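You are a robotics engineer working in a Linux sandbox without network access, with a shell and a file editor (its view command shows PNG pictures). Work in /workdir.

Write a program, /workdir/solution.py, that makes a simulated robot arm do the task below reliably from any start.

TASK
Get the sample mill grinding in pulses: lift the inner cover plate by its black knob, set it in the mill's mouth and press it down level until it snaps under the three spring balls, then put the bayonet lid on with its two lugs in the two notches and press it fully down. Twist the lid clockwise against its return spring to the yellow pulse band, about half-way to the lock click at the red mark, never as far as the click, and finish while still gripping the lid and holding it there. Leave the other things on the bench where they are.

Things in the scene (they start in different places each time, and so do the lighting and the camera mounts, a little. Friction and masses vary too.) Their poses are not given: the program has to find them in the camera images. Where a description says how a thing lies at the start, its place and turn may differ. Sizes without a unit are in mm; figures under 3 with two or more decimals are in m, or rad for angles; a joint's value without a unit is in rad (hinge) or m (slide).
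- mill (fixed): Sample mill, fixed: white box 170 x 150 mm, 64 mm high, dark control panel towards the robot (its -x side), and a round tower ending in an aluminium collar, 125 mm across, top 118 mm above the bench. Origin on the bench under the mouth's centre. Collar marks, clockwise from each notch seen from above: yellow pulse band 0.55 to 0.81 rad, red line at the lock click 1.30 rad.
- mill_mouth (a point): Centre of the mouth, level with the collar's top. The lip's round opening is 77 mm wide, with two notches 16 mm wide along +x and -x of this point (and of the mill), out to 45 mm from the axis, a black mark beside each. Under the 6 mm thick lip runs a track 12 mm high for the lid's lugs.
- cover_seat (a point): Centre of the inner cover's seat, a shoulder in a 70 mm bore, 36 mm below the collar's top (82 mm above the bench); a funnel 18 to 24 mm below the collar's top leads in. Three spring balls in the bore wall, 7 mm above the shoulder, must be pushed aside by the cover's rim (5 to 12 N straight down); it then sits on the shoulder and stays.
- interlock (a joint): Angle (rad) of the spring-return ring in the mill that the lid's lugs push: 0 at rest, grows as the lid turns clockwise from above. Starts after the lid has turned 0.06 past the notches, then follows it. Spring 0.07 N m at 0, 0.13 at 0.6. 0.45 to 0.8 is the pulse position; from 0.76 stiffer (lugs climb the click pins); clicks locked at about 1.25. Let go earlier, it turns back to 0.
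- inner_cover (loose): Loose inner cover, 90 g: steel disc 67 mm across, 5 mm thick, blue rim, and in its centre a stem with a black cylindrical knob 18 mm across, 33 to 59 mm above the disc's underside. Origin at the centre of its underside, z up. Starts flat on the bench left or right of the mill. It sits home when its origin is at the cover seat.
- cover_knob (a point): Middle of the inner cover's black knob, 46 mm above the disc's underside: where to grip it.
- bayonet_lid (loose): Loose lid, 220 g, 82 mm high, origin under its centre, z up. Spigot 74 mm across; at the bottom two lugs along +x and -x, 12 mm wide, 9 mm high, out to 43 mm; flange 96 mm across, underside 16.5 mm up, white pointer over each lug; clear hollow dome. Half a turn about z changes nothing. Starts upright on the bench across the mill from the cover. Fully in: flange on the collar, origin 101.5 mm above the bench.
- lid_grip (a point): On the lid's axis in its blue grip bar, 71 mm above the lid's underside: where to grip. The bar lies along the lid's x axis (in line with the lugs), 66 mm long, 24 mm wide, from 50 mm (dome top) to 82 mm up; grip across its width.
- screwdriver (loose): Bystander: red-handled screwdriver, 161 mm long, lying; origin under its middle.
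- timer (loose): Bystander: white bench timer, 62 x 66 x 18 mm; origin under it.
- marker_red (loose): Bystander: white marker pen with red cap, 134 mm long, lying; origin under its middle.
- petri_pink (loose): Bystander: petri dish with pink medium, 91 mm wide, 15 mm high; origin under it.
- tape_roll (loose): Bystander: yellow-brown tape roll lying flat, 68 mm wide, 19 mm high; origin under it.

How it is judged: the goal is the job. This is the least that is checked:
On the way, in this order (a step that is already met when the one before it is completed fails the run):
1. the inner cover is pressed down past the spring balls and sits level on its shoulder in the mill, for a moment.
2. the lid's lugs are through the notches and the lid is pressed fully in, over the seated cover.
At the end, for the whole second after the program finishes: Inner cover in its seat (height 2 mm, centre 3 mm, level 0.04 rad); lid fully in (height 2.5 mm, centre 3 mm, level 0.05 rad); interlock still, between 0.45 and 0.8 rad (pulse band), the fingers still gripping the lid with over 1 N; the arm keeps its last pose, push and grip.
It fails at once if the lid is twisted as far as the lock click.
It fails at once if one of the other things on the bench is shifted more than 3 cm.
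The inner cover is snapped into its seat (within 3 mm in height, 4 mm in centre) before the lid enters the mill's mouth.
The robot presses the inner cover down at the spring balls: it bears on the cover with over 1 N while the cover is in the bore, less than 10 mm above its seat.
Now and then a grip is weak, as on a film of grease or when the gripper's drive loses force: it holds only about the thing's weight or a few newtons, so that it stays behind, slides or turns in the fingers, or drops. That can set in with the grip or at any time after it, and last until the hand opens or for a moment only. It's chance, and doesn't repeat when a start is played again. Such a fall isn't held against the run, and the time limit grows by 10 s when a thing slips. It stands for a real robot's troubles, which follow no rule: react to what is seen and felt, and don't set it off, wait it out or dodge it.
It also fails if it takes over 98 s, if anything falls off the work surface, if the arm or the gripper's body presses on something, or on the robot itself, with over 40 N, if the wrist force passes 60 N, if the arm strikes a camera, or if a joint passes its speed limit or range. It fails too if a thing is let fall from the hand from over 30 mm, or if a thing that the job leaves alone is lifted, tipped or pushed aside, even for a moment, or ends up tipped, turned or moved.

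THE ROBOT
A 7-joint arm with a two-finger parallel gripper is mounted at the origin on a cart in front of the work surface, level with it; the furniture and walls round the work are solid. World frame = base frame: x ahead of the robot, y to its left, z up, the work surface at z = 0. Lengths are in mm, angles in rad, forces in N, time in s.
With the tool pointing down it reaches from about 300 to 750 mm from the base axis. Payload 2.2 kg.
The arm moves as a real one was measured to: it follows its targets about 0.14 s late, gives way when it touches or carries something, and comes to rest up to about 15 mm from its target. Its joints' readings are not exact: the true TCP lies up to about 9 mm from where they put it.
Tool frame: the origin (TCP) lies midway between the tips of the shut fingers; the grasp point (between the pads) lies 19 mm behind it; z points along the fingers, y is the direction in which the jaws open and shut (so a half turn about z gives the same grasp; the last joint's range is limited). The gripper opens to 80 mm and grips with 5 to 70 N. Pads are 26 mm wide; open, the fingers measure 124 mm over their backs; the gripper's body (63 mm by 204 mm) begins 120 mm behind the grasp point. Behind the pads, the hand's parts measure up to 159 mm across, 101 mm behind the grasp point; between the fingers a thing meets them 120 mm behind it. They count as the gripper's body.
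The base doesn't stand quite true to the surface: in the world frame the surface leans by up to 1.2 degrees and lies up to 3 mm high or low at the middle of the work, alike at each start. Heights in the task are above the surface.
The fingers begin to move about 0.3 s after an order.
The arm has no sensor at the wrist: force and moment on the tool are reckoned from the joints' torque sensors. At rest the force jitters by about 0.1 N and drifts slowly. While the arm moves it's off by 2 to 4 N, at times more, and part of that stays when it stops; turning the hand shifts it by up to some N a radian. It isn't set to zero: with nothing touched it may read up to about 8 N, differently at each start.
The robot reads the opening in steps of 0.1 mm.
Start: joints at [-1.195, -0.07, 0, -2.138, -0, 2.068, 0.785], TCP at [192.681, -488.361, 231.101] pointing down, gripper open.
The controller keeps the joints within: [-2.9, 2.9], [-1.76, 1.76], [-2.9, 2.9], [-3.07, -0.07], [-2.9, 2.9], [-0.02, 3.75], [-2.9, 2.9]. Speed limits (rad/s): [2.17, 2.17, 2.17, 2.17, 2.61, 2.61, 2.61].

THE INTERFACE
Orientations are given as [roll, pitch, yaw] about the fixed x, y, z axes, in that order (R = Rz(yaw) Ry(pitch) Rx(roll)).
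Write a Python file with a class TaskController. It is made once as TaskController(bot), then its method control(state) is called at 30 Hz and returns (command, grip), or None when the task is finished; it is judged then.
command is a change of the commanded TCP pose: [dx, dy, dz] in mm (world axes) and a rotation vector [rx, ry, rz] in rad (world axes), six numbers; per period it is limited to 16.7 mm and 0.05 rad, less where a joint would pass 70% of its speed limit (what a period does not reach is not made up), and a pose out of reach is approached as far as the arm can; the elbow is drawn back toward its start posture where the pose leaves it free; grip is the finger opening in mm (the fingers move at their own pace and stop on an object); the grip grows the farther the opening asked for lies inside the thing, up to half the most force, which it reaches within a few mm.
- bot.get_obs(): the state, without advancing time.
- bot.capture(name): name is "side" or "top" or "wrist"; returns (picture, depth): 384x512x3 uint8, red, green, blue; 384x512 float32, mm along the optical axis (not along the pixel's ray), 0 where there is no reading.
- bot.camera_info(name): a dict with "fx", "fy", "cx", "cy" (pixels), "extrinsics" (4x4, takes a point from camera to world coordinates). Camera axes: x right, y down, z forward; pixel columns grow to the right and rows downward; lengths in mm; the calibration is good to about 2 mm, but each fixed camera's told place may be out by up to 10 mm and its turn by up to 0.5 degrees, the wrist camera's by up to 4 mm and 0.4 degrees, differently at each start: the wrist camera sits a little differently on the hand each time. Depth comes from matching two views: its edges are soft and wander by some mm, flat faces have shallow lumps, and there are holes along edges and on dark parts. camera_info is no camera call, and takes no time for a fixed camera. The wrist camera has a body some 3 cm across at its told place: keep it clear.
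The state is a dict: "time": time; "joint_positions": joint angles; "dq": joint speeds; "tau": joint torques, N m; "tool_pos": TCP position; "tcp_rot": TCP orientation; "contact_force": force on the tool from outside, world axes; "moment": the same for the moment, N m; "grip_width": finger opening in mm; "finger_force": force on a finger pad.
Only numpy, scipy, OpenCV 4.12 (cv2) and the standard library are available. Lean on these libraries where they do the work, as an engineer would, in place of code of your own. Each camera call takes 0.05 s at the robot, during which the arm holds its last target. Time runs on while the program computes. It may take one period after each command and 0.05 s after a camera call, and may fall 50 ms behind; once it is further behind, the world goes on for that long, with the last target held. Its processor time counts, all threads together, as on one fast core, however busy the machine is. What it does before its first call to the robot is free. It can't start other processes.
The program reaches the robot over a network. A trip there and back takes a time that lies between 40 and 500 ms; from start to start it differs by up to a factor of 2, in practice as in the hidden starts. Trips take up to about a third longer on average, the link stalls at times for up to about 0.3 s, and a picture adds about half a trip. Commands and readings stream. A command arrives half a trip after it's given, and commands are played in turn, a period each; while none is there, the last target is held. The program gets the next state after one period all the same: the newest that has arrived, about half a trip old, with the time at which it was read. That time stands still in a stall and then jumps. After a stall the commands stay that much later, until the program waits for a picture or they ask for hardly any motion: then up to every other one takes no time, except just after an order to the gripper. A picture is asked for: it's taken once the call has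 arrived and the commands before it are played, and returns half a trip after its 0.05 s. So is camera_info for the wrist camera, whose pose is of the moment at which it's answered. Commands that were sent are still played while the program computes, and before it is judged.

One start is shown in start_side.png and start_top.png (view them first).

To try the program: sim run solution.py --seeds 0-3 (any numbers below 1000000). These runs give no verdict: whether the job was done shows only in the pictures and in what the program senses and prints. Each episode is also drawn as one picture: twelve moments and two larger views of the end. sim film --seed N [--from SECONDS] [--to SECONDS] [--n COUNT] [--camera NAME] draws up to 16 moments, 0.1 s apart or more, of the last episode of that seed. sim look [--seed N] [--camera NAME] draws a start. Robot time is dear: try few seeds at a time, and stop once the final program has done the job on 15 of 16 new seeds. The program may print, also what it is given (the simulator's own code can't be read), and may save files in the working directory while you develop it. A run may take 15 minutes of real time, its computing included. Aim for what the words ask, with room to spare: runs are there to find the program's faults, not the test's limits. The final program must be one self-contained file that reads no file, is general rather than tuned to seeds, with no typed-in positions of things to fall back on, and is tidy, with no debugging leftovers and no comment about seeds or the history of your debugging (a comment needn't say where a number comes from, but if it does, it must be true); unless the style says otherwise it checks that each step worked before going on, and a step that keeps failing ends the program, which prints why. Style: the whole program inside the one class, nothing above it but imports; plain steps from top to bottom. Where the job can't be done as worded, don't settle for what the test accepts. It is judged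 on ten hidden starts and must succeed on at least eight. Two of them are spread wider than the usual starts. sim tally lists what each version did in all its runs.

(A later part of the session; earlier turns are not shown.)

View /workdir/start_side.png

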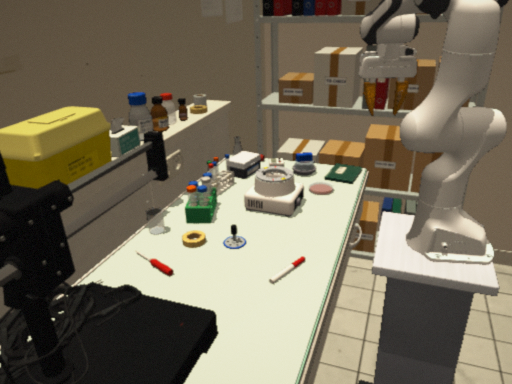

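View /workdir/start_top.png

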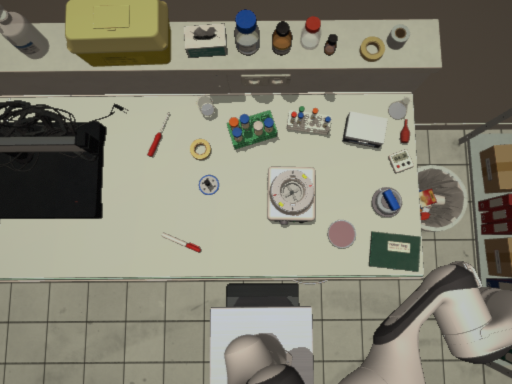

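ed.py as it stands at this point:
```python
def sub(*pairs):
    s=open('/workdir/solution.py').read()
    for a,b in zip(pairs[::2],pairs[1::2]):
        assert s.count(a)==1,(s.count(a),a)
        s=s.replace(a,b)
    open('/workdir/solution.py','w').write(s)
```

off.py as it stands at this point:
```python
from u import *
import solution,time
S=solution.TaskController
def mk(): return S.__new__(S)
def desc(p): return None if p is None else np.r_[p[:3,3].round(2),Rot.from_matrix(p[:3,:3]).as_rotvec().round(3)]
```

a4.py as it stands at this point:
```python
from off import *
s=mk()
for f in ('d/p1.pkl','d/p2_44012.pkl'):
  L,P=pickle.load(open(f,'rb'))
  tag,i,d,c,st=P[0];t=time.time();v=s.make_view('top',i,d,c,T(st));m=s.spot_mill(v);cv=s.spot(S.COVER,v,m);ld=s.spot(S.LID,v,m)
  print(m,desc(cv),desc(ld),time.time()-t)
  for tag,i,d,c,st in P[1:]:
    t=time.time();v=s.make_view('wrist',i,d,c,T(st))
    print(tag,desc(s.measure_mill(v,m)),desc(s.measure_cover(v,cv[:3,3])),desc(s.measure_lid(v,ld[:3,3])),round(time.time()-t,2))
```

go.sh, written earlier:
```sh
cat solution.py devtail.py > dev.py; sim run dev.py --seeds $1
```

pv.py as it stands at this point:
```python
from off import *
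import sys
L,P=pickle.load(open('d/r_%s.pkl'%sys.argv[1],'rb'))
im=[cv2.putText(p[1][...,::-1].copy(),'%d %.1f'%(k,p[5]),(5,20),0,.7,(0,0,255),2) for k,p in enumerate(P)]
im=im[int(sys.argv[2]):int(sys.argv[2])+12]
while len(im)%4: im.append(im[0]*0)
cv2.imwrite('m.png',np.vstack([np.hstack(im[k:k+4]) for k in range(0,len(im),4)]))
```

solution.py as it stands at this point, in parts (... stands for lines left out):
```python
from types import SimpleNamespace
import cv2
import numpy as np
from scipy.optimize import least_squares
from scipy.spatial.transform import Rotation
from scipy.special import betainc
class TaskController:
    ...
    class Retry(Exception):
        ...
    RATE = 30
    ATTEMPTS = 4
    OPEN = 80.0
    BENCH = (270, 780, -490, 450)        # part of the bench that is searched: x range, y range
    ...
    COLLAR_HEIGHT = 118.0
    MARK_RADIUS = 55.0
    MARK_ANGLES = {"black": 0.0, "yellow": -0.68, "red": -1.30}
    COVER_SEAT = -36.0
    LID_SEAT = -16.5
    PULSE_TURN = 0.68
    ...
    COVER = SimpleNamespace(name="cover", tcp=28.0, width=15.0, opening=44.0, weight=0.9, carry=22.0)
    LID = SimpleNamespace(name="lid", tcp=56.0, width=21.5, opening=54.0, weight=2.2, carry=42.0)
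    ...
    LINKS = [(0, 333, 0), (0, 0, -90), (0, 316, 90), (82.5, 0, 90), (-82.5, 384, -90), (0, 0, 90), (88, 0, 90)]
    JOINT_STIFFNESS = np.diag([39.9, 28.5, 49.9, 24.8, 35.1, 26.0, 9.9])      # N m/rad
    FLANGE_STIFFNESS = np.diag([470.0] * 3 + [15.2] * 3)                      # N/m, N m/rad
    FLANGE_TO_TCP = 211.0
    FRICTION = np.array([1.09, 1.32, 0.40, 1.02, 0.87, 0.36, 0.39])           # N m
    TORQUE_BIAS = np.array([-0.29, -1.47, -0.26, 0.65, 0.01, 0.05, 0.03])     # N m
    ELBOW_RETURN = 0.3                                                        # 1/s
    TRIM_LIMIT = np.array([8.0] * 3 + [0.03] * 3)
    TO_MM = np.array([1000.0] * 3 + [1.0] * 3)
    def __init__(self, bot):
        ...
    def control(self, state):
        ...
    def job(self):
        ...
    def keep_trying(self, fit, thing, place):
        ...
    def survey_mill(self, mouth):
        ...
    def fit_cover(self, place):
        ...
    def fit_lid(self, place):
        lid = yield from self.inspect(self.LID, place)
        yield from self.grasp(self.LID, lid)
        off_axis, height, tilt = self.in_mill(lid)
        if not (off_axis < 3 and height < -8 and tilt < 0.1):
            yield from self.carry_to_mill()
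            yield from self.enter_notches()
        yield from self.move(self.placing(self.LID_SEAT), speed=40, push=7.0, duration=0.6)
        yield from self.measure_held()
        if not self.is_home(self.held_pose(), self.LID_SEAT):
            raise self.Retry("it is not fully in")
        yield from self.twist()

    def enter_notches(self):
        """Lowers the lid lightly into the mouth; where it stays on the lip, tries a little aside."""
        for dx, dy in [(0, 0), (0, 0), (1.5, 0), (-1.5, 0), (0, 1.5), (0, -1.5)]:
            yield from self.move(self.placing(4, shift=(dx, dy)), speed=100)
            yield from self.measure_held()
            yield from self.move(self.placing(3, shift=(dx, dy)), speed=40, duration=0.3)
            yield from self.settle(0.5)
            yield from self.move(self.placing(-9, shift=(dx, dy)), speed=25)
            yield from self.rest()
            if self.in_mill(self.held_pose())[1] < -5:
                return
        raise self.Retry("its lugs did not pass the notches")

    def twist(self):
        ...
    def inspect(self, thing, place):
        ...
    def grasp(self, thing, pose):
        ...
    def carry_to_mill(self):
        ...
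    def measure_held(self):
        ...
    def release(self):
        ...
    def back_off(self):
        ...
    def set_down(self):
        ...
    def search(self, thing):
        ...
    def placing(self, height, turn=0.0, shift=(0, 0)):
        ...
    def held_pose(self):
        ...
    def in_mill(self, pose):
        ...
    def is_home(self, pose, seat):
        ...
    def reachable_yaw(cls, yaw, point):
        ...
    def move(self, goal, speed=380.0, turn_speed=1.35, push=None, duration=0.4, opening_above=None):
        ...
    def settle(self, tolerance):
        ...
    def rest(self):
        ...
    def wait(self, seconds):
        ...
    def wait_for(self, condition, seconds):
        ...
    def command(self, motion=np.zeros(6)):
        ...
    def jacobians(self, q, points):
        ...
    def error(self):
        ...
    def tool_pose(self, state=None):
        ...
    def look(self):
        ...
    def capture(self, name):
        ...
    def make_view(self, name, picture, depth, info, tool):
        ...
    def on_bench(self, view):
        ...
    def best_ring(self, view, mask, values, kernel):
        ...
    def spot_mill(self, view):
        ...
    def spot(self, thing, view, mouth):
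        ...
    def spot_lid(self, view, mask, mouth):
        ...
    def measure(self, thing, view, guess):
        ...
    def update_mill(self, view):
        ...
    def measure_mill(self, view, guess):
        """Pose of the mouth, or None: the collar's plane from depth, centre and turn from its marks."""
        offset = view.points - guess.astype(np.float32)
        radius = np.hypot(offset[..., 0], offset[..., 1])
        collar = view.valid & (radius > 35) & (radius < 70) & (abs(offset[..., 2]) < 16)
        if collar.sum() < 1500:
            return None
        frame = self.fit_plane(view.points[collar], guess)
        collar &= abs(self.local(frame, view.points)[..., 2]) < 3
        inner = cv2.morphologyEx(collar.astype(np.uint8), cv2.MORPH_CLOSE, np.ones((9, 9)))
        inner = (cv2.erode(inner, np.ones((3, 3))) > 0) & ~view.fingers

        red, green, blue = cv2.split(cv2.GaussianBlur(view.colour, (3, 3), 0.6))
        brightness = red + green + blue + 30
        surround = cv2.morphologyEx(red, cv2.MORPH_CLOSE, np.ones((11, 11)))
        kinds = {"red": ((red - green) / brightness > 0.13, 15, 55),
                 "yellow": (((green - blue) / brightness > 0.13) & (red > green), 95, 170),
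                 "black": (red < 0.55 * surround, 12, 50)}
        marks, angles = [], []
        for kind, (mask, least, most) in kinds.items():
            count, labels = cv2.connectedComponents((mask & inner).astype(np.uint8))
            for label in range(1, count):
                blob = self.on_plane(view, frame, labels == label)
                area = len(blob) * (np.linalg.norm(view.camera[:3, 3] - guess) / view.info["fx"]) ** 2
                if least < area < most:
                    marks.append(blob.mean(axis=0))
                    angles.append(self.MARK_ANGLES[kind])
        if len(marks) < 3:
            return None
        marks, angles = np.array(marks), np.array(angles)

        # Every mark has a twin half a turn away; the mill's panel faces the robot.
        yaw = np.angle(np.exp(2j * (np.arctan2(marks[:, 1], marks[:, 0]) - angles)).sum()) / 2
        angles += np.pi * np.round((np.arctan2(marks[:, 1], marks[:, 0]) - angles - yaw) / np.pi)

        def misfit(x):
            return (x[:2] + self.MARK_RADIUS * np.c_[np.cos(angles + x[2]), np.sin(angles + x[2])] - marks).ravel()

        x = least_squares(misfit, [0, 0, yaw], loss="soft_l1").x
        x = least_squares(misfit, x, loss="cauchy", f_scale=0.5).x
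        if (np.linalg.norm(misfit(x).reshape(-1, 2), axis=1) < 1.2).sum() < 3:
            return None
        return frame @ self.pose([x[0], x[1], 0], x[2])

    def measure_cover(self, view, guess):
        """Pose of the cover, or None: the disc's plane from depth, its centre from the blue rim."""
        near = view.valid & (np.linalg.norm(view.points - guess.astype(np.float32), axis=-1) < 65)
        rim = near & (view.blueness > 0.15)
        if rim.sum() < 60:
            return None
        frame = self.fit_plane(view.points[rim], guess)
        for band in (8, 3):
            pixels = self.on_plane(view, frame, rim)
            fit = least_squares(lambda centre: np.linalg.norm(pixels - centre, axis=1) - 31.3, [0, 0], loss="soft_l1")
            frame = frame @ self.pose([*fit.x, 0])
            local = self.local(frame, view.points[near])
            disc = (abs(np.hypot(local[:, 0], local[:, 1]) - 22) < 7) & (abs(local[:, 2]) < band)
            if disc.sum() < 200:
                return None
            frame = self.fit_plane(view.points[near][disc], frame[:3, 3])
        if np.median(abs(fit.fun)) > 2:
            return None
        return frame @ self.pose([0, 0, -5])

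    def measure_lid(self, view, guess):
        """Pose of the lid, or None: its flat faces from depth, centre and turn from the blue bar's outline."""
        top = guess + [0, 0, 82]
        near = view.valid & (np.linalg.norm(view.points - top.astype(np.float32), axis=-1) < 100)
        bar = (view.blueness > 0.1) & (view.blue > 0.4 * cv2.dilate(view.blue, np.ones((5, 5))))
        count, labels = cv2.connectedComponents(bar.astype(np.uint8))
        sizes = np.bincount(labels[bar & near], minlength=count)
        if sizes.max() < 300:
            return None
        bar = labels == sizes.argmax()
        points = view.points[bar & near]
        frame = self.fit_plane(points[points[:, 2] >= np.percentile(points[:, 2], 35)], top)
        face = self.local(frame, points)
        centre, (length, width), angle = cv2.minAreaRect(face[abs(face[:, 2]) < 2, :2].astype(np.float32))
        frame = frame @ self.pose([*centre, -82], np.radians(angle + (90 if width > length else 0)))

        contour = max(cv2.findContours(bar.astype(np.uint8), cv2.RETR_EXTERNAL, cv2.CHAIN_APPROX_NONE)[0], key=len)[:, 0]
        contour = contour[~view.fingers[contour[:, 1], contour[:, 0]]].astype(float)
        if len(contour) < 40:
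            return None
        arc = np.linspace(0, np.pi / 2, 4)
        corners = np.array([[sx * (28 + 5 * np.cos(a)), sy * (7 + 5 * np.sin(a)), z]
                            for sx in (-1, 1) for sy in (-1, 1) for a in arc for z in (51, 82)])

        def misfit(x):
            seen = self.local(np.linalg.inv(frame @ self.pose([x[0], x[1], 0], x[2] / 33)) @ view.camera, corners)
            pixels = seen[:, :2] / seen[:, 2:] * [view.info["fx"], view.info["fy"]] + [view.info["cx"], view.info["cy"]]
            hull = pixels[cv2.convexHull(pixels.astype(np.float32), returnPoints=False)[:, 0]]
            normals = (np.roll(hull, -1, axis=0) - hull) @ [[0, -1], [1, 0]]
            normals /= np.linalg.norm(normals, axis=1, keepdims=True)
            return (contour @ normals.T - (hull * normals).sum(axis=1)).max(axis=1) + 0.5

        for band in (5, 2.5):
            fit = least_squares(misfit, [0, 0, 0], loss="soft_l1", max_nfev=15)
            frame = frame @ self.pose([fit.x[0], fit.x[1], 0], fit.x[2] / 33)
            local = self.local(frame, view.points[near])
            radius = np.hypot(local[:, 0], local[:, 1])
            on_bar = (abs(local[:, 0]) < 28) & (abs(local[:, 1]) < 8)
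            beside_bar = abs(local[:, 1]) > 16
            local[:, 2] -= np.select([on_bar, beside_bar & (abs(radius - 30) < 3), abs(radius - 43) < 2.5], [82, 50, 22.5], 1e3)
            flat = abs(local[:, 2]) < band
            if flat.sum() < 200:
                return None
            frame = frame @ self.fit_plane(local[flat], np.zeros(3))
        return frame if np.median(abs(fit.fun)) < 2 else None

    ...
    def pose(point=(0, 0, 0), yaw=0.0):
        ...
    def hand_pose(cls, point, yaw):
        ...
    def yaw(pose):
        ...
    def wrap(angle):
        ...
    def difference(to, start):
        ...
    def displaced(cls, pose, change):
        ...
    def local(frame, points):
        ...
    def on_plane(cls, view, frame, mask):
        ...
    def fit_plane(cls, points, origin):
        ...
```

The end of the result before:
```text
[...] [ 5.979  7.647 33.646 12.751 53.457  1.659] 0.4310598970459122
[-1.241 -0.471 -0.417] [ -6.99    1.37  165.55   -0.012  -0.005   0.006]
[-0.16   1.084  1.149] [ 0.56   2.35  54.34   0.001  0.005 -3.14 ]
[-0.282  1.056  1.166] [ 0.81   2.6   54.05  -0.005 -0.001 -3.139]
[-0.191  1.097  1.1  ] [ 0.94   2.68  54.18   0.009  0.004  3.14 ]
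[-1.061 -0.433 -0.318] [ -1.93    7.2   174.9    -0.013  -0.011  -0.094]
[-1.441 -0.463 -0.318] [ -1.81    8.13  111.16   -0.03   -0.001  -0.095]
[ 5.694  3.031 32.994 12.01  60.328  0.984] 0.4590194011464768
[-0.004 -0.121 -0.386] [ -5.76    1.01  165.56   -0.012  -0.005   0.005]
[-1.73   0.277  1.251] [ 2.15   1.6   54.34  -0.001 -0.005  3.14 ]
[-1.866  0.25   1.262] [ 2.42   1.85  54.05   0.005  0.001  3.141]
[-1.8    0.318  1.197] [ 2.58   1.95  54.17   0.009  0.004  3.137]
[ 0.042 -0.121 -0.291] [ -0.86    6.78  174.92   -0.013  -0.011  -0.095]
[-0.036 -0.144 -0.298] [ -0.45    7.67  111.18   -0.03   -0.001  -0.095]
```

```bash
cd /workdir; python3 - <<'E'
from ed import sub
sub('''        corners = np.array([[sx * (28 + 5 * np.cos(a)), sy * (7 + 5 * np.sin(a)), z]
                            for sx in (-1, 1) for sy in (-1, 1) for a in arc for z in (51, 82)])
''','''        corners = np.array([[sx * (27.3 + r * np.cos(a)), sy * (6.3 + r * np.sin(a)), z]
                            for sx in (-1, 1) for sy in (-1, 1) for a in arc
                            for r, z in [(5.7, 60), (5.7, 79), (4.8, 81.1), (2.7, 82)]])
''','.max(axis=1) + 0.5','.max(axis=1) + 1.0',
'''        yield from self.move(self.placing(self.LID_SEAT), speed=40, push=7.0, duration=0.6)
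''','''        yield from self.move(self.placing(self.LID_SEAT), speed=40, push=0.0)
        yield from self.move(self.ref, push=7.0)
''')
E
cat solution.py devtail.py > dev2.py; cat >> dev2.py <<'E'
    def twist(s):
        base=s.in_hand
        for turn in (0,-.68):
          for sh in [(0,0),(14,0),(-14,0),(0,14),(0,-14),(0,0)]:
            s.in_hand=base
            yield from s.move(s.placing(s.LID_SEAT,turn,sh),push=1.0)
            v=yield from s.look()
            lid=s.measure_lid(v,s.held_pose()[:3,3]);lid=lid@s.pose(yaw=np.pi*np.round((s.yaw(s.held_pose())-s.yaw(lid))/np.pi));m=_Base.measure_mill(s,v,s.mill[:3,3])
            s.p(turn,sh,_d(np.linalg.inv(v.tool)@lid@np.diag([1,-1,-1,1])),_d(np.linalg.inv(s.mill)@lid),None if m is None else _d(np.linalg.inv(m)@lid),s.state['contact_force'].round(1))
E
sim run dev2.py --seeds 1
```

```text
seed 1: ran (8.58 s, 0.07 s of it while the program computed)
  peaks (forces smoothed over 0.04 s; joint_speed as a share of its limit): {'wrist_N': 0.95, 'joint_speed': 0.22}
  printed:
    key 3166_27
    4.3 mill None
    5.6 mill None
    7.2 mill None
    Giving up at 7.0 s: the marks on the mill's collar were not found
seed 1 drawn, picture: /workdir/pics/film_7_1.png
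1 run
```

```bash
cd /workdir; python3 pv.py 3166_27 0; cat > a7.py <<'E'
from off import *
import sys,re,inspect,textwrap
src=textwrap.dedent(inspect.getsource(S.measure_mill)).replace("            if least <","            if area>4: print(kind,round(area),blob.mean(0),np.linalg.norm(blob.mean(0)).round(1))\n            if least <").replace("    if (np.linalg.norm(misfit(x)","    print(misfit(x))\n    if (np.linalg.norm(misfit(x)")
ns=dict(vars(solution));exec(src,ns);s=mk()
L,P=pickle.load(open('d/r_%s.pkl'%sys.argv[1],'rb'))
m=s.spot_mill(s.make_view(*P[0][:5]));print(m)
for k in map(int,sys.argv[2:]): print(k,desc(ns['measure_mill'](s,s.make_view(*P[k][:5]),m if P[k][6] is None else P[k][6][:3,3])))
E
python3 a7.py 3166_27 1 2 3
```

View /workdir/m.png

```text
[499.    -21.    117.305]
red 17 [-23.865  30.855] 39.0
yellow 76 [ 57.049 -34.739] 66.8
yellow 107 [-43.994   3.57 ] 44.1
black 8 [60.313  0.952] 60.3
1 None
red 16 [-23.808  31.111] 39.2
yellow 86 [ 57.245 -34.559] 66.9
yellow 115 [-44.069   3.707] 44.2
black 10 [60.331  1.096] 60.3
2 None
red 15 [-23.925  30.956] 39.1
yellow 72 [ 57.071 -34.689] 66.8
yellow 109 [-44.089   3.574] 44.2
black 9 [60.171  0.761] 60.2
3 None
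```

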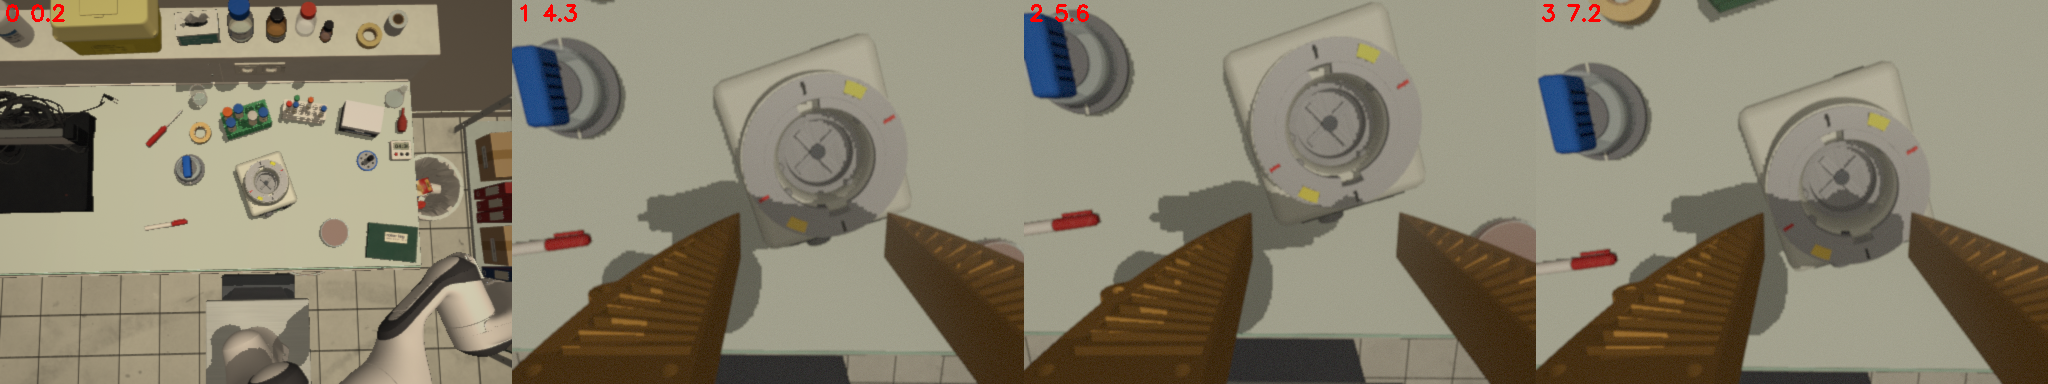

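```bash
cd /workdir; python3 - <<'E'
from ed import sub
s=open('solution.py').read()
a=s.index('        offset = view.points - guess.astype');b=s.index('    def measure_cover')
sub(s[a:b],'''        offset = view.points - guess.astype(np.float32)
        collar = view.valid & (np.hypot(offset[..., 0], offset[..., 1]) < 90) & (abs(offset[..., 2]) < 16)
        if collar.sum() < 1500:
            return None
        frame = self.fit_plane(view.points[collar], guess)
        collar &= abs(self.local(frame, view.points)[..., 2]) < 3
        collar = cv2.morphologyEx(collar.astype(np.uint8), cv2.MORPH_CLOSE, np.ones((7, 7)))
        collar = (cv2.erode(collar, np.ones((3, 3))) > 0) & ~view.fingers
        centre, _ = cv2.minEnclosingCircle(self.on_plane(view, frame, collar).astype(np.float32))
        frame = frame @ self.pose([*centre, 0])

        # Each kind of mark: how strongly a pixel shows it, the least strength, the range of its area.
        red, green, blue = cv2.split(cv2.GaussianBlur(view.colour, (3, 3), 0.6))
        brightness = red + green + blue + 30
        surround = cv2.morphologyEx(red, cv2.MORPH_CLOSE, np.ones((9, 9))) + 1
        kinds = {"red": ((red - green) / brightness, 0.04, 14, 60),
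                 "yellow": ((green - blue) / brightness, 0.05, 100, 175),
                 "black": (1 - red / surround, 0.15, 12, 55)}
        pixel_area = (np.linalg.norm(view.camera[:3, 3] - guess) / view.info["fx"]) ** 2
        marks, angles = [], []
        for kind, (strength, faintest, least, most) in kinds.items():
            strength = (strength - np.median(strength[collar])) * collar
            mask = strength > np.maximum(faintest, 0.4 * cv2.dilate(strength, np.ones((5, 5))))
            _, labels, stats, _ = cv2.connectedComponentsWithStats(mask.astype(np.uint8))
            areas = stats[:, cv2.CC_STAT_AREA] * pixel_area
            for label in np.flatnonzero((areas > least) & (areas < most)):
                mark = self.on_plane(view, frame, labels == label).mean(axis=0)
                if abs(np.linalg.norm(mark) - self.MARK_RADIUS) < 4:
                    marks.append(mark)
                    angles.append(self.MARK_ANGLES[kind])
        if len(marks) < 3:
            return None

        # Keep the marks that agree on the turn. Each has a twin half a turn away.
        marks = np.array(marks)
        bearings = np.arctan2(marks[:, 1], marks[:, 0])
        turns = self.wrap(bearings - angles)
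        agree = abs(self.wrap(turns[:, None] - turns)) < 0.08
        best = agree.sum(axis=1).argmax()
        angles = bearings - self.wrap(turns - turns[best])

        def misfit(x):
            model = x[:2] + self.MARK_RADIUS * np.c_[np.cos(angles + x[2]), np.sin(angles + x[2])]
            return (model - marks)[agree[best]].ravel()

        fit = least_squares(misfit, [0, 0, 0], loss="soft_l1", f_scale=0.3)
        if (np.linalg.norm(fit.fun.reshape(-1, 2), axis=1) < 1.2).sum() < 3:
            return None
        return frame @ self.pose([fit.x[0], fit.x[1], 0], turns[best] + fit.x[2])

''')
E
cat > a7.py <<'E'
from off import *
import sys,re,inspect,textwrap
src=textwrap.dedent(inspect.getsource(S.measure_mill)).replace("            if abs(np.linalg.norm(mark)","            print(kind,round(areas[label]),np.linalg.norm(mark).round(1),round(strength[labels==label].max(),2),end=' | ')\n            if abs(np.linalg.norm(mark)").replace("    if (np.linalg.norm(fit.fun","    print('\\n',fit.x,fit.fun.round(1))\n    if (np.linalg.norm(fit.fun")
ns=dict(vars(solution));exec(src,ns);s=mk()
L,P=pickle.load(open('d/r_%s.pkl'%sys.argv[1],'rb'))
m=s.spot_mill(s.make_view(*P[0][:5]));print(m)
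for k in map(int,sys.argv[2:]): print(k,desc(ns['measure_mill'](s,s.make_view(*P[k][:5]),m if P[k][6] is None else P[k][6][:3,3])))
E
python3 a7.py 3166_27 1 2 3;python3 a7.py 3217_119 1 3 4 7 8 9; python3 a4.py | cut -c1-70
```

```text
[499.    -21.    117.305]
red 27 54.6 0.25 | red 24 55.7 0.32 | yellow 171 54.2 0.17 | yellow 122 55.7 0.18 | black 34 54.2 0.51 | black 22 56.0 0.42 | 
 [-0.985 -0.033  0.018] [ 0.   0.2  0.2 -0.1 -0.1 -0.  -0.2  0.1 -0.1 -0.1  0.1 -0. ]
1 [506.22  -37.28  121.99   -0.014  -0.01    0.312]
red 28 55.2 0.26 | red 23 55.2 0.28 | yellow 126 55.4 0.2 | black 33 54.4 0.53 | black 23 55.9 0.48 | 
 [-0.719 -0.532  0.018] [ 0.   0.2  0.2 -0.1 -0.   0.1 -0.3 -0.1  0.1 -0.1]
2 [506.37  -36.98  122.24   -0.014  -0.011   0.311]
red 28 54.3 0.26 | red 23 56.2 0.32 | yellow 169 53.4 0.18 | yellow 122 56.4 0.2 | black 33 53.4 0.51 | black 20 56.5 0.46 | 
 [-1.699 -0.013  0.029] [ 0.   0.2  0.3 -0.1  0.   0.1 -0.2  0.   0.  -0.1 -0.1 -0. ]
3 [506.29  -37.28  122.07   -0.014  -0.01    0.311]
[519.    -87.    122.004]
red 22 54.9 0.36 | red 20 55.7 0.41 | red 55 53.9 0.07 | yellow 148 54.7 0.25 | black 29 54.0 0.66 | black 20 56.3 0.63 | 
 [-1.414 -0.482 -0.025] [-0.1 -0.4  0.1  0.1 -0.   0.  -0.1  0.1  0.2  0.1]
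1 [513.62  -92.27  122.46   -0.007  -0.014  -0.342]
red 22 55.2 0.43 | red 20 55.6 0.4 | yellow 152 54.1 0.24 | black 27 53.6 0.65 | 
 [-1.561  0.204  0.031] [ 0.1  0.3  0.1 -0.5 -0.   0.  -0.2  0. ]
3 [513.1   -91.21  122.66   -0.008  -0.015  -0.34 ]
red 21 54.7 0.42 | yellow 151 53.8 0.25 | black 25 53.7 0.62 | black 18 56.7 0.64 | 
 [-1.479  0.54   0.029] [ 0.1  0.1 -0.  -0.  -0.3 -0.   0.1 -0.1]
4 [513.27  -91.4   122.6    -0.005  -0.015  -0.343]
red 20 55.6 0.4 | yellow 129 54.7 0.24 | black 44 50.8 0.66 | 7 None
red 23 55.1 0.42 | red 21 55.4 0.42 | yellow 152 53.9 0.24 | black 28 53.0 0.7 | black 53 56.7 0.25 | 
 [-2.115  0.192  0.039] [ 0.1  0.1  0.  -0.3 -0.   0.1 -0.1 -0. ]
8 [513.06  -91.13  122.65   -0.007  -0.013  -0.341]
red 23 54.3 0.45 | yellow 150 53.6 0.23 | black 22 59.7 0.19 | black 23 54.0 0.74 | 
 [-0.894  0.96   0.022] [ 0.2  0.2 -0.  -0.1 -0.2 -0.1]
9 [512.86  -89.43  122.62   -0.008  -0.019  -0.339]
[517.    -85.    121.424] [ 497.   -217.      6.79    0.      0.      
cov200 [512.44  -92.17  122.08   -0.009  -0.011  -0.341] [ 491.23  -22
cov140 None [ 491.37  -225.23     5.15    -0.012   -0.011    0.   ] No
cov90 None [ 491.59  -224.79     5.26    -0.01    -0.013    0.   ] Non
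mill200 [513.6   -92.39  122.53   -0.007  -0.014  -0.341] [ 492.75  -2
mill170b [513.67  -91.6   122.72   -0.006  -0.013  -0.341] [ 492.74  -
mill150 [513.61  -91.73  122.67   -0.006  -0.013  -0.34 ] [ 492.71  -2
mill150c [513.59  -91.79  122.71   -0.006  -0.012  -0.341] [ 492.89  -
mill150_24 [513.58  -91.88  122.67   -0.006  -0.013  -0.34 ] [ 492.9  
mill170y [517.29  -92.01  122.63   -0.012  -0.01   -0.34 ] [ 495.87  -
mill170-y [513.5   -88.01  122.59   -0.01   -0.021  -0.341] [ 493.29  
mill170 [513.69  -91.97  122.65   -0.007  -0.013  -0.342] [ 492.76  -2
lid180 None None [489.01  253.95    2.29   -0.015  -0.007   1.278] 0.0
lid120 None None [488.73  254.58    2.31   -0.015  -0.006   1.281] 0.0
[521.     -3.    125.262] [ 461.   -325.      9.79    0.      0.      
a [514.55  -10.98  119.26   -0.015  -0.017  -0.295] [ 451.34  -337.95 
r [514.38  -10.67  119.46   -0.016  -0.015  -0.292] None None 0.11
r [514.61  -11.13  119.64   -0.016  -0.015  -0.293] [ 451.72  -337.75 
r [514.65  -10.62  119.62   -0.015  -0.015  -0.293] [ 451.61  -337.37 
r [514.8   -11.27  119.4    -0.016  -0.015  -0.293] [ 451.36  -337.89 
r [514.92  -11.12  119.62   -0.015  -0.014  -0.293] [ 451.74  -337.4  
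r [514.65  -11.26  119.11   -0.016  -0.016  -0.294] [ 451.07  -338.03 
r [514.83  -11.21  119.75   -0.016  -0.016  -0.292] [ 451.77  -337.81 
r [514.74  -11.31  119.34   -0.016  -0.016  -0.294] [ 451.22  -338.13 
r [514.79  -11.26  119.43   -0.015  -0.015  -0.293] [ 451.57  -337.86 
r [514.38  -11.29  119.01   -0.017  -0.015  -0.293] [ 450.92  -338.35 
r [514.41  -11.23  119.06   -0.017  -0.016  -0.294] [ 450.92  -338.22 
r [514.58  -11.12  119.03   -0.016  -0.016  -0.295] [ 451.2   -337.91 
r [514.84  -11.03  119.66   -0.016  -0.015  -0.294] [ 451.61  -337.83 
r [514.62  -11.01  119.68   -0.017  -0.017  -0.292] [ 451.53  -337.65 
r [514.68  -11.1   119.39   -0.017  -0.015  -0.293] [ 451.14  -337.72 
r [514.75  -10.62  119.54   -0.017  -0.014  -0.296] [ 451.49  -337.29 
r [514.54  -10.86  119.45   -0.015  -0.017  -0.294] [ 451.35  -337.74 
r [514.6   -11.1   119.45   -0.016  -0.016  -0.296] [ 451.28  -337.69 
r [514.71  -10.73  119.56   -0.018  -0.015  -0.293] [ 451.43  -337.18 
r [514.41  -10.85  119.43   -0.017  -0.014  -0.291] [ 451.27  -337.62
```

```bash
cd /workdir; sed -i 's/0.05, 100, 175/0.05, 100, 210/' solution.py; tail -n 9 dev2.py > t2.py; cat solution.py devtail.py t2.py > dev2.py; sim run dev2.py --seeds 1
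```

```text
seed 1: ran (58.34 s, 1.37 s of it while the program computed)
  peaks (forces smoothed over 0.04 s; joint_speed as a share of its limit): {'wrist_N': 16.59, 'joint_speed': 0.45}
  printed:
    key 3166_27
    4.3 mill [506.2   -37.2   122.     -0.014  -0.011   0.312]
    7.4 grasp cover [ 578.6   -367.2      7.5     -0.012   -0.013   -0.   ]
    9.2 settle [ 0.4 -1.2  1.1  4.2 -3.3 -2.1] 0.4
    10.5 settle [ 1.2 -0.5  2.2  6.4 -5.  -2.3] 0.4
    11.4  gripped [ 1.4    0.1   25.9    0.006  0.005  0.002] 14.847000000000001 35.0
    16.1  in hand [ 1.9   -1.9   25.7    0.003  0.003  0.002] in mill [ 0.4    1.2   21.9   -0.004  0.003 -0.001] F [ 0.   5.7 -2.1] 14.847000000000001 35.0
    17.1 settle [ 0.6  0.4  0.7  0.7 -0.   0.4] 0.4
    19.9 release [ -1.9     1.1   -36.8     0.001   0.004  -0.001] [-0.5  6.6 15.3]
    22.8 mill [505.6   -37.7   122.     -0.014  -0.011   0.312]
    22.8 home? [  0.3     0.2   -35.9     0.001   0.     -0.312] -36.0
    25.6 grasp lid [564.9   202.7     3.3    -0.013  -0.012   0.07 ]
    27.3 settle [-1.1  1.1  1.1  0.3 -0.   0.8] 0.5
    28.6 settle [-0.8  1.7  1.6  3.4  1.1  0.3] 0.4
    29.6  gripped [-0.4 -1.1 54.3  0.   0.  -0. ] 22.018 35.0
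    33.9  in hand [-1.1   -2.5   54.2    0.003  0.002  0.006] in mill [-0.9    1.6   40.1    0.005  0.    -0.007] F [ 0.4  6.3 -3.4] 22.018 35.0
    35.4  in hand [-1.1   -2.4   54.2    0.003  0.002  0.009] in mill [-0.8    0.1    1.4    0.001  0.002 -0.003] F [ 2.   6.9 -2.5] 22.018 35.0
    37.4 settle [ 0.5  0.1  1.6 -0.8 -1.9  0.2] [ 0.3  0.3  1.2  0.2 -1.7  0.1] [-0.4 -0.1  0.4 -0.4 -0.6  0.8] 1.6
    40.3  in hand [-1.1   -2.3   54.1    0.001  0.001  0.009] in mill [ -0.7     0.9   -16.5    -0.001   0.001   0.001] F [1.  7.  4.6] 21.916999999999998 35.0
    40.3 home? [ -0.7     0.9   -16.5    -0.001   0.001   0.001] -16.5
    41.3 0 (0, 0) [-1.2   -2.2   54.1    0.001 -0.001  0.008] [ -0.8     0.8   -16.4     0.      0.002   0.002] [ -0.9     0.4   -16.5     0.001   0.001   0.001] [0.4 7.6 4.3]
    42.6 0 (14, 0) [-1.4   -2.    54.2   -0.001 -0.002  0.008] [  2.8     1.    -15.4     0.003   0.019   0.   ] [  2.6     0.5   -15.6     0.004   0.018   0.001] [-3.2  5.8  1.5]
    44.1 0 (-14, 0) [ 0.3   -2.6   54.2    0.006  0.019  0.004] [ -0.6     0.4   -14.6    -0.003  -0.038   0.011] [ -0.5    -0.1   -14.6    -0.001  -0.04    0.01 ] [ 7.1  8.1 -2.9]
    45.4 0 (0, 14) [-1.3   -1.5   54.2   -0.009 -0.002  0.005] [  0.7     2.9   -15.6    -0.014  -0.006  -0.001] [  0.5     2.1   -15.8    -0.014  -0.008  -0.001] [ 3.5  0.2 -1.3]
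    46.9 0 (0, -14) [-1.1   -2.4   54.2    0.003 -0.     0.009] [  0.1    -0.9   -15.6     0.016   0.004  -0.   ] [  0.1    -1.    -15.8     0.019   0.002  -0.002] [-0.8 10.1  1. ]
    48.1 0 (0, 0) [-1.5   -1.7   54.2   -0.005 -0.004  0.007] [  2.1     2.3   -16.2     0.004  -0.001  -0.001] [  2.1     1.9   -16.4     0.005  -0.003  -0.002] [2.9 4.3 0.5]
    49.9 -0.68 (0, 0) [-1.3   -1.7   54.2   -0.005 -0.004 -0.001] [  2.9     0.3   -16.4     0.001   0.002  -0.665] [  1.4    -0.7   -16.4     0.002   0.004  -0.664] [ 4.   0.9 -0.5]
    51.2 -0.68 (14, 0) [-1.    -1.9   54.2   -0.002  0.004 -0.002] [  4.1    -0.2   -15.7    -0.005   0.014  -0.664] [  2.3    -1.3   -15.8    -0.005   0.016  -0.659] [-0.2 -1.   2.4]
    52.6 -0.68 (-14, 0) [-1.5   -2.8   54.2    0.008 -0.008 -0.   ] [  0.3     1.6   -15.5     0.007  -0.017  -0.659] [ -0.9     0.6   -15.5     0.007  -0.017  -0.659] [ 7.9  5.  -2. ]
    54.0 -0.68 (0, 14) [-0.8   -1.9   54.2   -0.004  0.002 -0.004] [  1.      2.3   -15.5    -0.015  -0.009  -0.662] [ -0.6     1.1   -15.6    -0.016  -0.008  -0.661] [ 3.2 -1.  -0.6]
    55.5 -0.68 (0, -14) [-1.5   -3.1   54.2    0.014 -0.006  0.001] [  1.7    -1.4   -16.      0.008   0.007  -0.656] [  0.3    -1.9   -16.      0.009   0.008  -0.657] [ 2.3 11.3 -1.6]
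    56.7 -0.68 (0, 0) [-1.3   -2.6   54.2    0.008 -0.005 -0.001] [  3.      0.4   -16.3     0.002  -0.001  -0.66 ] [  1.5    -0.6   -16.3     0.001   0.001  -0.659] [ 3.6  4.8 -0.5]
    Done at 56.7 s: the lid is held in the pulse band.
seed 1 drawn, picture: /workdir/pics/film_8_1.png
1 run
```

```bash
cd /workdir; cat > a8.py <<'E'
from off import *
import inspect,textwrap
s=mk();L,P=pickle.load(open('d/r_3166_27.pkl','rb'))
for zb,g in((60,1.0),(56,1.0),(54,1.0),(54,1.2),(52,1.2)):
  ns=dict(vars(solution));exec(textwrap.dedent(inspect.getsource(S.measure_lid)).replace('(5.7, 60)','(5.7, %d)'%zb).replace('+ 1.0','+ %f'%g),ns)
  o=[]
  for p in P[10:14]+P[16:20]:
    v=s.make_view(*p[:5]);l=ns['measure_lid'](s,v,(v.tool@[0,0,55,1])[:3]);m=s.measure_mill(v,p[6][:3,3])
    l=l@s.pose(yaw=np.pi*np.round((s.yaw(v.tool)-s.yaw(l))/np.pi))
    o.append(np.r_[-(np.linalg.inv(l@s.pose([0,0,13]))@m)[:2,3],s.yaw(np.linalg.inv(v.tool)@l)])
  o=np.array(o);print(zb,g,o[:4].mean(0),o[4:].mean(0),o[:2,0],o[2:4,1])
E
python3 a8.py
```

```text
60 1.0 [0.578 0.369 0.007] [ 0.419 -0.114 -0.001] [ 2.862 -1.057] [ 2.368 -1.289]
56 1.0 [-0.012  0.313  0.012] [-0.157 -0.165  0.004] [ 2.313 -1.67 ] [ 2.335 -1.285]
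54 1.0 [-0.321  0.262  0.016] [-0.402 -0.243  0.007] [ 2.005 -1.989] [ 2.215 -1.332]
54 1.2 [-0.233  0.21   0.013] [-0.278 -0.261  0.004] [ 2.075 -1.921] [ 2.179 -1.332]
52 1.2 [-0.523  0.146  0.016] [-0.623 -0.302  0.007] [ 1.775 -2.191] [ 2.146 -1.372]
```

```bash
cd /workdir; python3 - <<'E'
from ed import sub
sub('(5.7, 60)','(5.7, 57.5)','self.placing(4, shift','self.placing(7, shift','self.placing(3, shift','self.placing(4, shift')
E
sh go.sh 2-6 | grep -v drawn
```

```text
seed 2: ran (45.5 s, 0.27 s of it while the program computed)
  peaks (forces smoothed over 0.04 s; joint_speed as a share of its limit): {'wrist_N': 16.98, 'joint_speed': 0.51}
  printed:
    key 3062_65
    4.5 mill [514.9   -11.4   120.4    -0.015  -0.017  -0.293]
    7.6 grasp cover [ 450.    -338.3      4.2     -0.017   -0.015   -0.   ]
    9.4 settle [-0.3 -0.5 -0.2  0.9 -1.  -0.4] 0.4
    10.8 settle [ 0.8 -1.6  1.   0.4 -0.9 -0.8] 0.5
    11.7  gripped [ 0.8    1.5   27.1    0.001  0.001  0.001] 14.847000000000001 35.0
    16.3  in hand [ 1.3    1.6   26.9    0.001 -0.001  0.001] in mill [ 0.2   -0.6   23.1    0.001  0.001 -0.   ] F [-0.7  1.8 -1.5] 14.847000000000001 35.0
    17.5 settle [ 0.1  0.8 -0.4  0.8  0.5  0.7] 0.5
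    20.5 release [ -2.3     1.4   -36.6    -0.001   0.004   0.001] [-0.8  1.8 12.5]
    23.4 mill [514.5    -9.9   120.4    -0.015  -0.017  -0.294]
    23.4 home? [  0.1    -0.8   -35.9     0.001   0.001   0.294] -36.0
    26.2 grasp lid [590.    209.6     2.1    -0.005  -0.023  -1.321]
    27.9 settle [-1.5  0.8  1.3  0.6  0.6  0.5] 0.6
    29.3 settle [-1.   1.4  1.1  2.5  1.6  0.1] 0.5
    30.2  gripped [-1.5    0.9   54.9   -0.002 -0.002 -0.001] 22.018 35.0
    34.9  in hand [-3.     1.6   54.5   -0.004 -0.013  0.013] in mill [-0.9   -0.5   42.1   -0.001  0.012 -0.013] F [ 0.4  1.1 -5.2] 21.916999999999998 35.0
    36.4  in hand [-3.     1.6   54.6   -0.002 -0.011  0.013] in mill [ 0.2   -0.1    6.     0.003 -0.002 -0.001] F [-0.   1.8 -3.8] 21.916999999999998 35.0
    38.6 settle [ 0.2  0.1 -1.  -1.3  1.4  0.2] [ 0.4  0.3  0.6  0.1 -1.2 -0. ] [-0.   0.2  0.1  0.5 -0.3 -0.2] 1.9
    41.5  in hand [-3.1    1.5   54.5   -0.003 -0.012  0.014] in mill [ -1.2     0.    -16.4    -0.001   0.003  -0.   ] F [-2.7  2.3  5.1] 22.018 35.0
    41.5 home? [ -1.2     0.    -16.4    -0.001   0.003  -0.   ] -16.5
    44.0  in hand [-3.4    1.8   54.5   -0.006 -0.018  0.005] in mill [ -0.2     2.2   -16.2     0.001   0.004  -0.662] F [2.4 0.7 1.8] 22.018 35.0
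    44.0 home? [ -0.2     2.2   -16.2     0.001   0.004  -0.662] -16.5
    Done at 44.0 s: the lid is held in the pulse band.
seed 3: ran (45.38 s, 0.32 s of it while the program computed)
  peaks (forces smoothed over 0.04 s; joint_speed as a share of its limit): {'wrist_N': 15.6, 'joint_speed': 0.56}
  printed:
    key 3210_67
    4.0 mill [477.2   -93.7   123.     -0.012  -0.01    0.053]
    7.2 grasp cover [ 539.8   -433.5      8.8     -0.012   -0.011   -0.   ]
    9.1 settle [-0.5 -0.7  0.9  4.  -3.8  1.2] 0.4
    10.4 settle [ 1.2 -0.7  2.2  5.6 -5.7  1.4] 0.4
    11.4  gripped [ 1.1    0.7   25.8    0.005  0.005 -0.001] 14.847000000000001 35.0
    16.2  in hand [ 1.8    0.9   25.6    0.001  0.002 -0.002] in mill [ 0.7   -0.8   22.2   -0.005  0.003 -0.   ] F [ 0.4 -0.7  0.4] 14.847000000000001 35.0
    17.4 settle [0.8 0.4 0.1 1.1 0.3 0.5] 0.4
    20.2 release [ -1.1     0.9   -36.4     0.      0.002  -0.001] [-2.9  0.  15.5]
    23.0 mill [477.4   -93.5   123.2    -0.011  -0.011   0.054]
    23.0 home? [  0.5     0.1   -36.     -0.003  -0.     -0.054] -36.0
    26.1 grasp lid [520.1   131.3     4.3    -0.003  -0.016  -1.2  ]
    27.6 settle [-0.7  0.7  0.8  0.   0.3  1. ] 0.4
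    28.9 settle [-0.2  1.2  1.2  0.4  0.4  1.2] 0.4
    29.9  gripped [-0.8 -0.1 54.7 -0.  -0.  -0. ] 21.916999999999998 35.0
    34.8  in hand [-2.     0.4   54.7    0.004 -0.003  0.012] in mill [-1.4   -0.2   41.1    0.006  0.003 -0.013] F [ 0.1  1.8 -2.8] 21.916999999999998 35.0
    36.3  in hand [-2.     0.4   54.7    0.004 -0.002  0.014] in mill [-0.7    0.3    5.4    0.001  0.001 -0.001] F [-0.8  0.1 -1.6] 21.916999999999998 35.0
    38.4 settle [ 0.8 -0.2  0.1 -1.4  0.3 -0.1] [ 0.9  0.3  1.   1.  -2.2  0.1] [-0.1 -0.3  0.2 -1.3  0.2  0. ] 1.7
    41.4  in hand [-1.9    0.5   54.5    0.001 -0.002  0.013] in mill [ -0.6     0.8   -16.5    -0.001   0.001   0.001] F [-1.6 -0.4  6.3] 21.916999999999998 35.0
    41.4 home? [ -0.6     0.8   -16.5    -0.001   0.001   0.001] -16.5
    43.9  in hand [-1.9    0.5   54.6    0.002 -0.001  0.006] in mill [ -0.2     0.8   -16.5     0.     -0.001  -0.664] F [-1.1  0.9  4.6] 21.916999999999998 35.0
    43.9 home? [ -0.2     0.8   -16.5     0.     -0.001  -0.664] -16.5
    Done at 43.9 s: the lid is held in the pulse band.
seed 4: ran (42.23 s, 0.45 s of it while the program computed)
  peaks (forces smoothed over 0.04 s; joint_speed as a share of its limit): {'wrist_N': 17.65, 'joint_speed': 0.28}
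  printed:
    key 3196_3
    3.8 mill [ 504.2   -152.4    118.6     -0.012   -0.011   -0.294]
    6.8 grasp cover [ 513.9   -418.6      2.9     -0.014   -0.01    -0.   ]
    8.6 settle [ 0.  -1.4  0.9  0.5 -1.   0.2] 0.4
    9.8 settle [ 0.6 -1.7  1.9  1.4 -2.1 -0.2] 0.4
    10.8  gripped [ 0.7    1.6   26.1    0.002  0.002  0.   ] 14.847000000000001 35.2
    15.0  in hand [ 1.4    1.    25.6    0.001 -0.     0.   ] in mill [ 0.9    0.5   22.3   -0.001  0.003  0.   ] F [ 2.3 -1.8 -1.2] 14.847000000000001 35.2
    16.0 settle [ 0.6  0.   0.7  0.8 -0.5  0.3] 0.4
    18.8 release [ -1.8     0.4   -36.5    -0.001   0.003   0.001] [ 0.2 -3.2 15.7]
    21.6 mill [ 504.    -152.9    118.7     -0.012   -0.013   -0.294]
    21.6 home? [ -0.4     0.3   -36.      0.002  -0.      0.294] -36.0
    24.5 grasp lid [571.2   118.5    -0.5    -0.011  -0.014  -0.456]
    26.1 settle [-0.3  0.6  1.2  0.1 -0.1  0.4] 0.5
    27.4 settle [-0.2  1.3  1.2  1.8  0.3  0.5] 0.5
    28.4  gripped [-0.7    0.7   55.    -0.002 -0.002 -0.   ] 22.018 35.0
    32.8  in hand [-1.7    0.6   54.6    0.005 -0.003  0.007] in mill [-0.7    0.6   42.2    0.008  0.001 -0.007] F [-0.3 -1.6 -4.2] 22.018 35.0
    34.4  in hand [-1.6    0.7   54.6    0.002 -0.004  0.006] in mill [-0.1    0.4    5.9   -0.001  0.001  0.001] F [ 2.  -2.1 -1.2] 22.018 35.0
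    35.3 settle [ 0.1 -0.3 -0.5 -0.4  0.9 -0.3] 0.4
    38.3  in hand [-2.     0.7   54.5    0.001 -0.007  0.005] in mill [ -1.6     0.5   -16.3    -0.      0.003   0.001] F [ 1.3 -1.8  4.4] 22.018 35.3
    38.3 home? [ -1.6     0.5   -16.3    -0.      0.003   0.001] -16.5
    40.8  in hand [-2.2    0.8   54.5    0.002 -0.01  -0.006] in mill [ -1.5     0.7   -16.3     0.001   0.003  -0.66 ] F [-1.7 -0.5  5.9] 22.119 35.4
    40.8 home? [ -1.5     0.7   -16.3     0.001   0.003  -0.66 ] -16.5
    Done at 40.8 s: the lid is held in the pulse band.
seed 5: ran (45.65 s, 0.29 s of it while the program computed)
  peaks (forces smoothed over 0.04 s; joint_speed as a share of its limit): {'wrist_N': 16.43, 'joint_speed': 0.32}
  printed:
    key 2951_0
    4.3 mill [466.9   -95.2   119.8    -0.014  -0.013  -0.158]
    7.2 grasp cover [541.5   148.9     0.8    -0.015  -0.012  -0.   ]
    9.0 settle [-0.6  0.8  0.6  0.2 -0.1  0.5] 0.4
    10.3 settle [ 0.4  1.2  1.3  0.3 -0.   1.4] 0.4
    11.2  gripped [ 0.5 -0.7 26.5 -0.   0.  -0. ] 14.847000000000001 35.0
    15.7  in hand [-0.7    1.8   26.2    0.004  0.002 -0.   ] in mill [-1.1   -2.3   22.1    0.006 -0.002  0.   ] F [-3.9 -3.7  0.2] 14.847000000000001 35.0
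    16.8 settle [ 0.8 -0.2  0.8 -1.   0.3  0. ] 0.4
    19.6 release [ -1.5     0.7   -36.5     0.001   0.002   0.   ] [-3.1 -4.7 15.5]
    22.5 mill [466.7   -95.5   119.8    -0.014  -0.015  -0.157]
    22.5 home? [  0.1     0.1   -36.     -0.      0.003   0.157] -36.0
    25.8 grasp lid [ 503.1   -328.4      4.      -0.      -0.023   -1.669]
    27.4 settle [-0.2 -0.2  0.7  1.5 -1.2  0.5] 0.4
    28.7 settle [ 0.2 -1.2  1.4 -0.6  0.1 -0.2] 0.5
    29.7  gripped [ 0.6   -0.3   54.7    0.    -0.002  0.   ] 22.018 35.0
    34.9  in hand [-0.7    2.    54.4   -0.005 -0.003  0.014] in mill [-1.    -3.    42.7   -0.006 -0.001 -0.014] F [-1.2 -3.4 -1.3] 22.018 35.0
    36.4  in hand [-0.7    2.    54.4   -0.003 -0.004  0.015] in mill [-0.2   -0.5    6.8    0.001  0.    -0.002] F [-1.8 -3.1 -2. ] 22.018 35.0
    38.8 settle [ 0.4  0.5 -1.4  1.3  2.1  0.5] [ 0.7 -0.1  0.6 -0.7 -1.6 -0.3] [ 0.   0.1 -0.   0.2 -0.2  0.1] 2.0
    41.7  in hand [-1.     2.    54.2   -0.004 -0.008  0.015] in mill [ -0.9    -0.1   -16.4    -0.001   0.004  -0.001] F [-3.2 -4.1  8.1] 22.018 35.0
    41.7 home? [ -0.9    -0.1   -16.4    -0.001   0.004  -0.001] -16.5
    44.2  in hand [-1.1    2.3   54.2   -0.008 -0.01   0.007] in mill [ -1.     -1.    -16.4     0.001   0.006  -0.666] F [-4.3 -3.8  6.4] 22.119 35.1
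    44.2 home? [ -1.     -1.    -16.4     0.001   0.006  -0.666] -16.5
    Done at 44.2 s: the lid is held in the pulse band.
seed 6: ran (47.35 s, 0.19 s of it while the program computed)
  peaks (forces smoothed over 0.04 s; joint_speed as a share of its limit): {'wrist_N': 17.09, 'joint_speed': 0.28}
  printed:
    key 3011_177
    4.4 mill [508.7   -87.    124.9    -0.012  -0.012  -0.091]
    7.6 grasp cover [647.5   158.3     6.8    -0.013  -0.011  -0.   ]
    9.4 settle [-0.9  0.6  1.1  0.5  0.1  0.6] 0.5
    10.8 settle [ 0.2  0.7  2.1  1.  -0.1  0.2] 0.6
    11.8  gripped [ 0.2 -0.4 25.7  0.   0.  -0. ] 14.847000000000001 35.0
    16.4  in hand [-0.4    1.9   25.4    0.004  0.003 -0.   ] in mill [-0.3   -2.4   21.8    0.004 -0.002  0.   ] F [-4.7  2.1 -1.3] 14.847000000000001 35.0
    17.7 settle [ 0.5 -0.1  1.  -1.2  0.   1.1] 0.7
    20.8 release [ -1.6     1.1   -36.7     0.001   0.003   0.001] [-7.8  2.5 17.3]
    23.8 mill [508.6   -86.8   125.     -0.011  -0.012  -0.092]
    23.8 home? [  0.2     0.1   -35.9    -0.003   0.004   0.092] -36.0
    27.1 grasp lid [ 470.5   -430.       9.4     -0.01    -0.013   -0.278]
    28.7 settle [-0.3 -0.4  1.3  1.5 -2.7 -0.3] 0.5
    30.1 settle [ 0.4 -1.1  1.8  1.7 -3.  -0.5] 0.5
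    31.2  gripped [ 0.7    1.    54.     0.002  0.002  0.001] 21.916999999999998 35.0
    36.1  in hand [ 1.1    1.9   53.9   -0.002 -0.001  0.012] in mill [ 0.2   -1.5   41.5   -0.005  0.005 -0.011] F [-6.2  2.  -2.9] 21.916999999999998 35.0
    37.9  in hand [ 1.2    1.9   53.9   -0.002  0.     0.011] in mill [-0.5   -0.4    5.7   -0.001 -0.001  0.001] F [-5.8 -0.3 -3.1] 21.916999999999998 35.0
    40.1 settle [ 0.8  0.4 -0.4  1.1  0.3  0.4] [ 0.7 -0.1  0.9 -0.5 -1.8 -0.3] [ 0.1  0.1  0.4  0.2 -0.7 -0.1] 1.8
    43.1  in hand [ 1.2    2.    53.7   -0.003  0.002  0.012] in mill [ -0.9    -0.1   -16.6    -0.002   0.     -0.002] F [-7.8  2.3  7.2] 21.916999999999998 35.0
    43.1 home? [ -0.9    -0.1   -16.6    -0.002   0.     -0.002] -16.5
    45.8  in hand [ 1.4    2.    53.7   -0.002  0.003  0.007] in mill [ -0.1     0.3   -16.6    -0.     -0.001  -0.666] F [-1.8  3.3  4.7] 21.916999999999998 35.0
    45.8 home? [ -0.1     0.3   -16.6    -0.     -0.001  -0.666] -16.5
    Done at 45.8 s: the lid is held in the pulse band.
5 run
```

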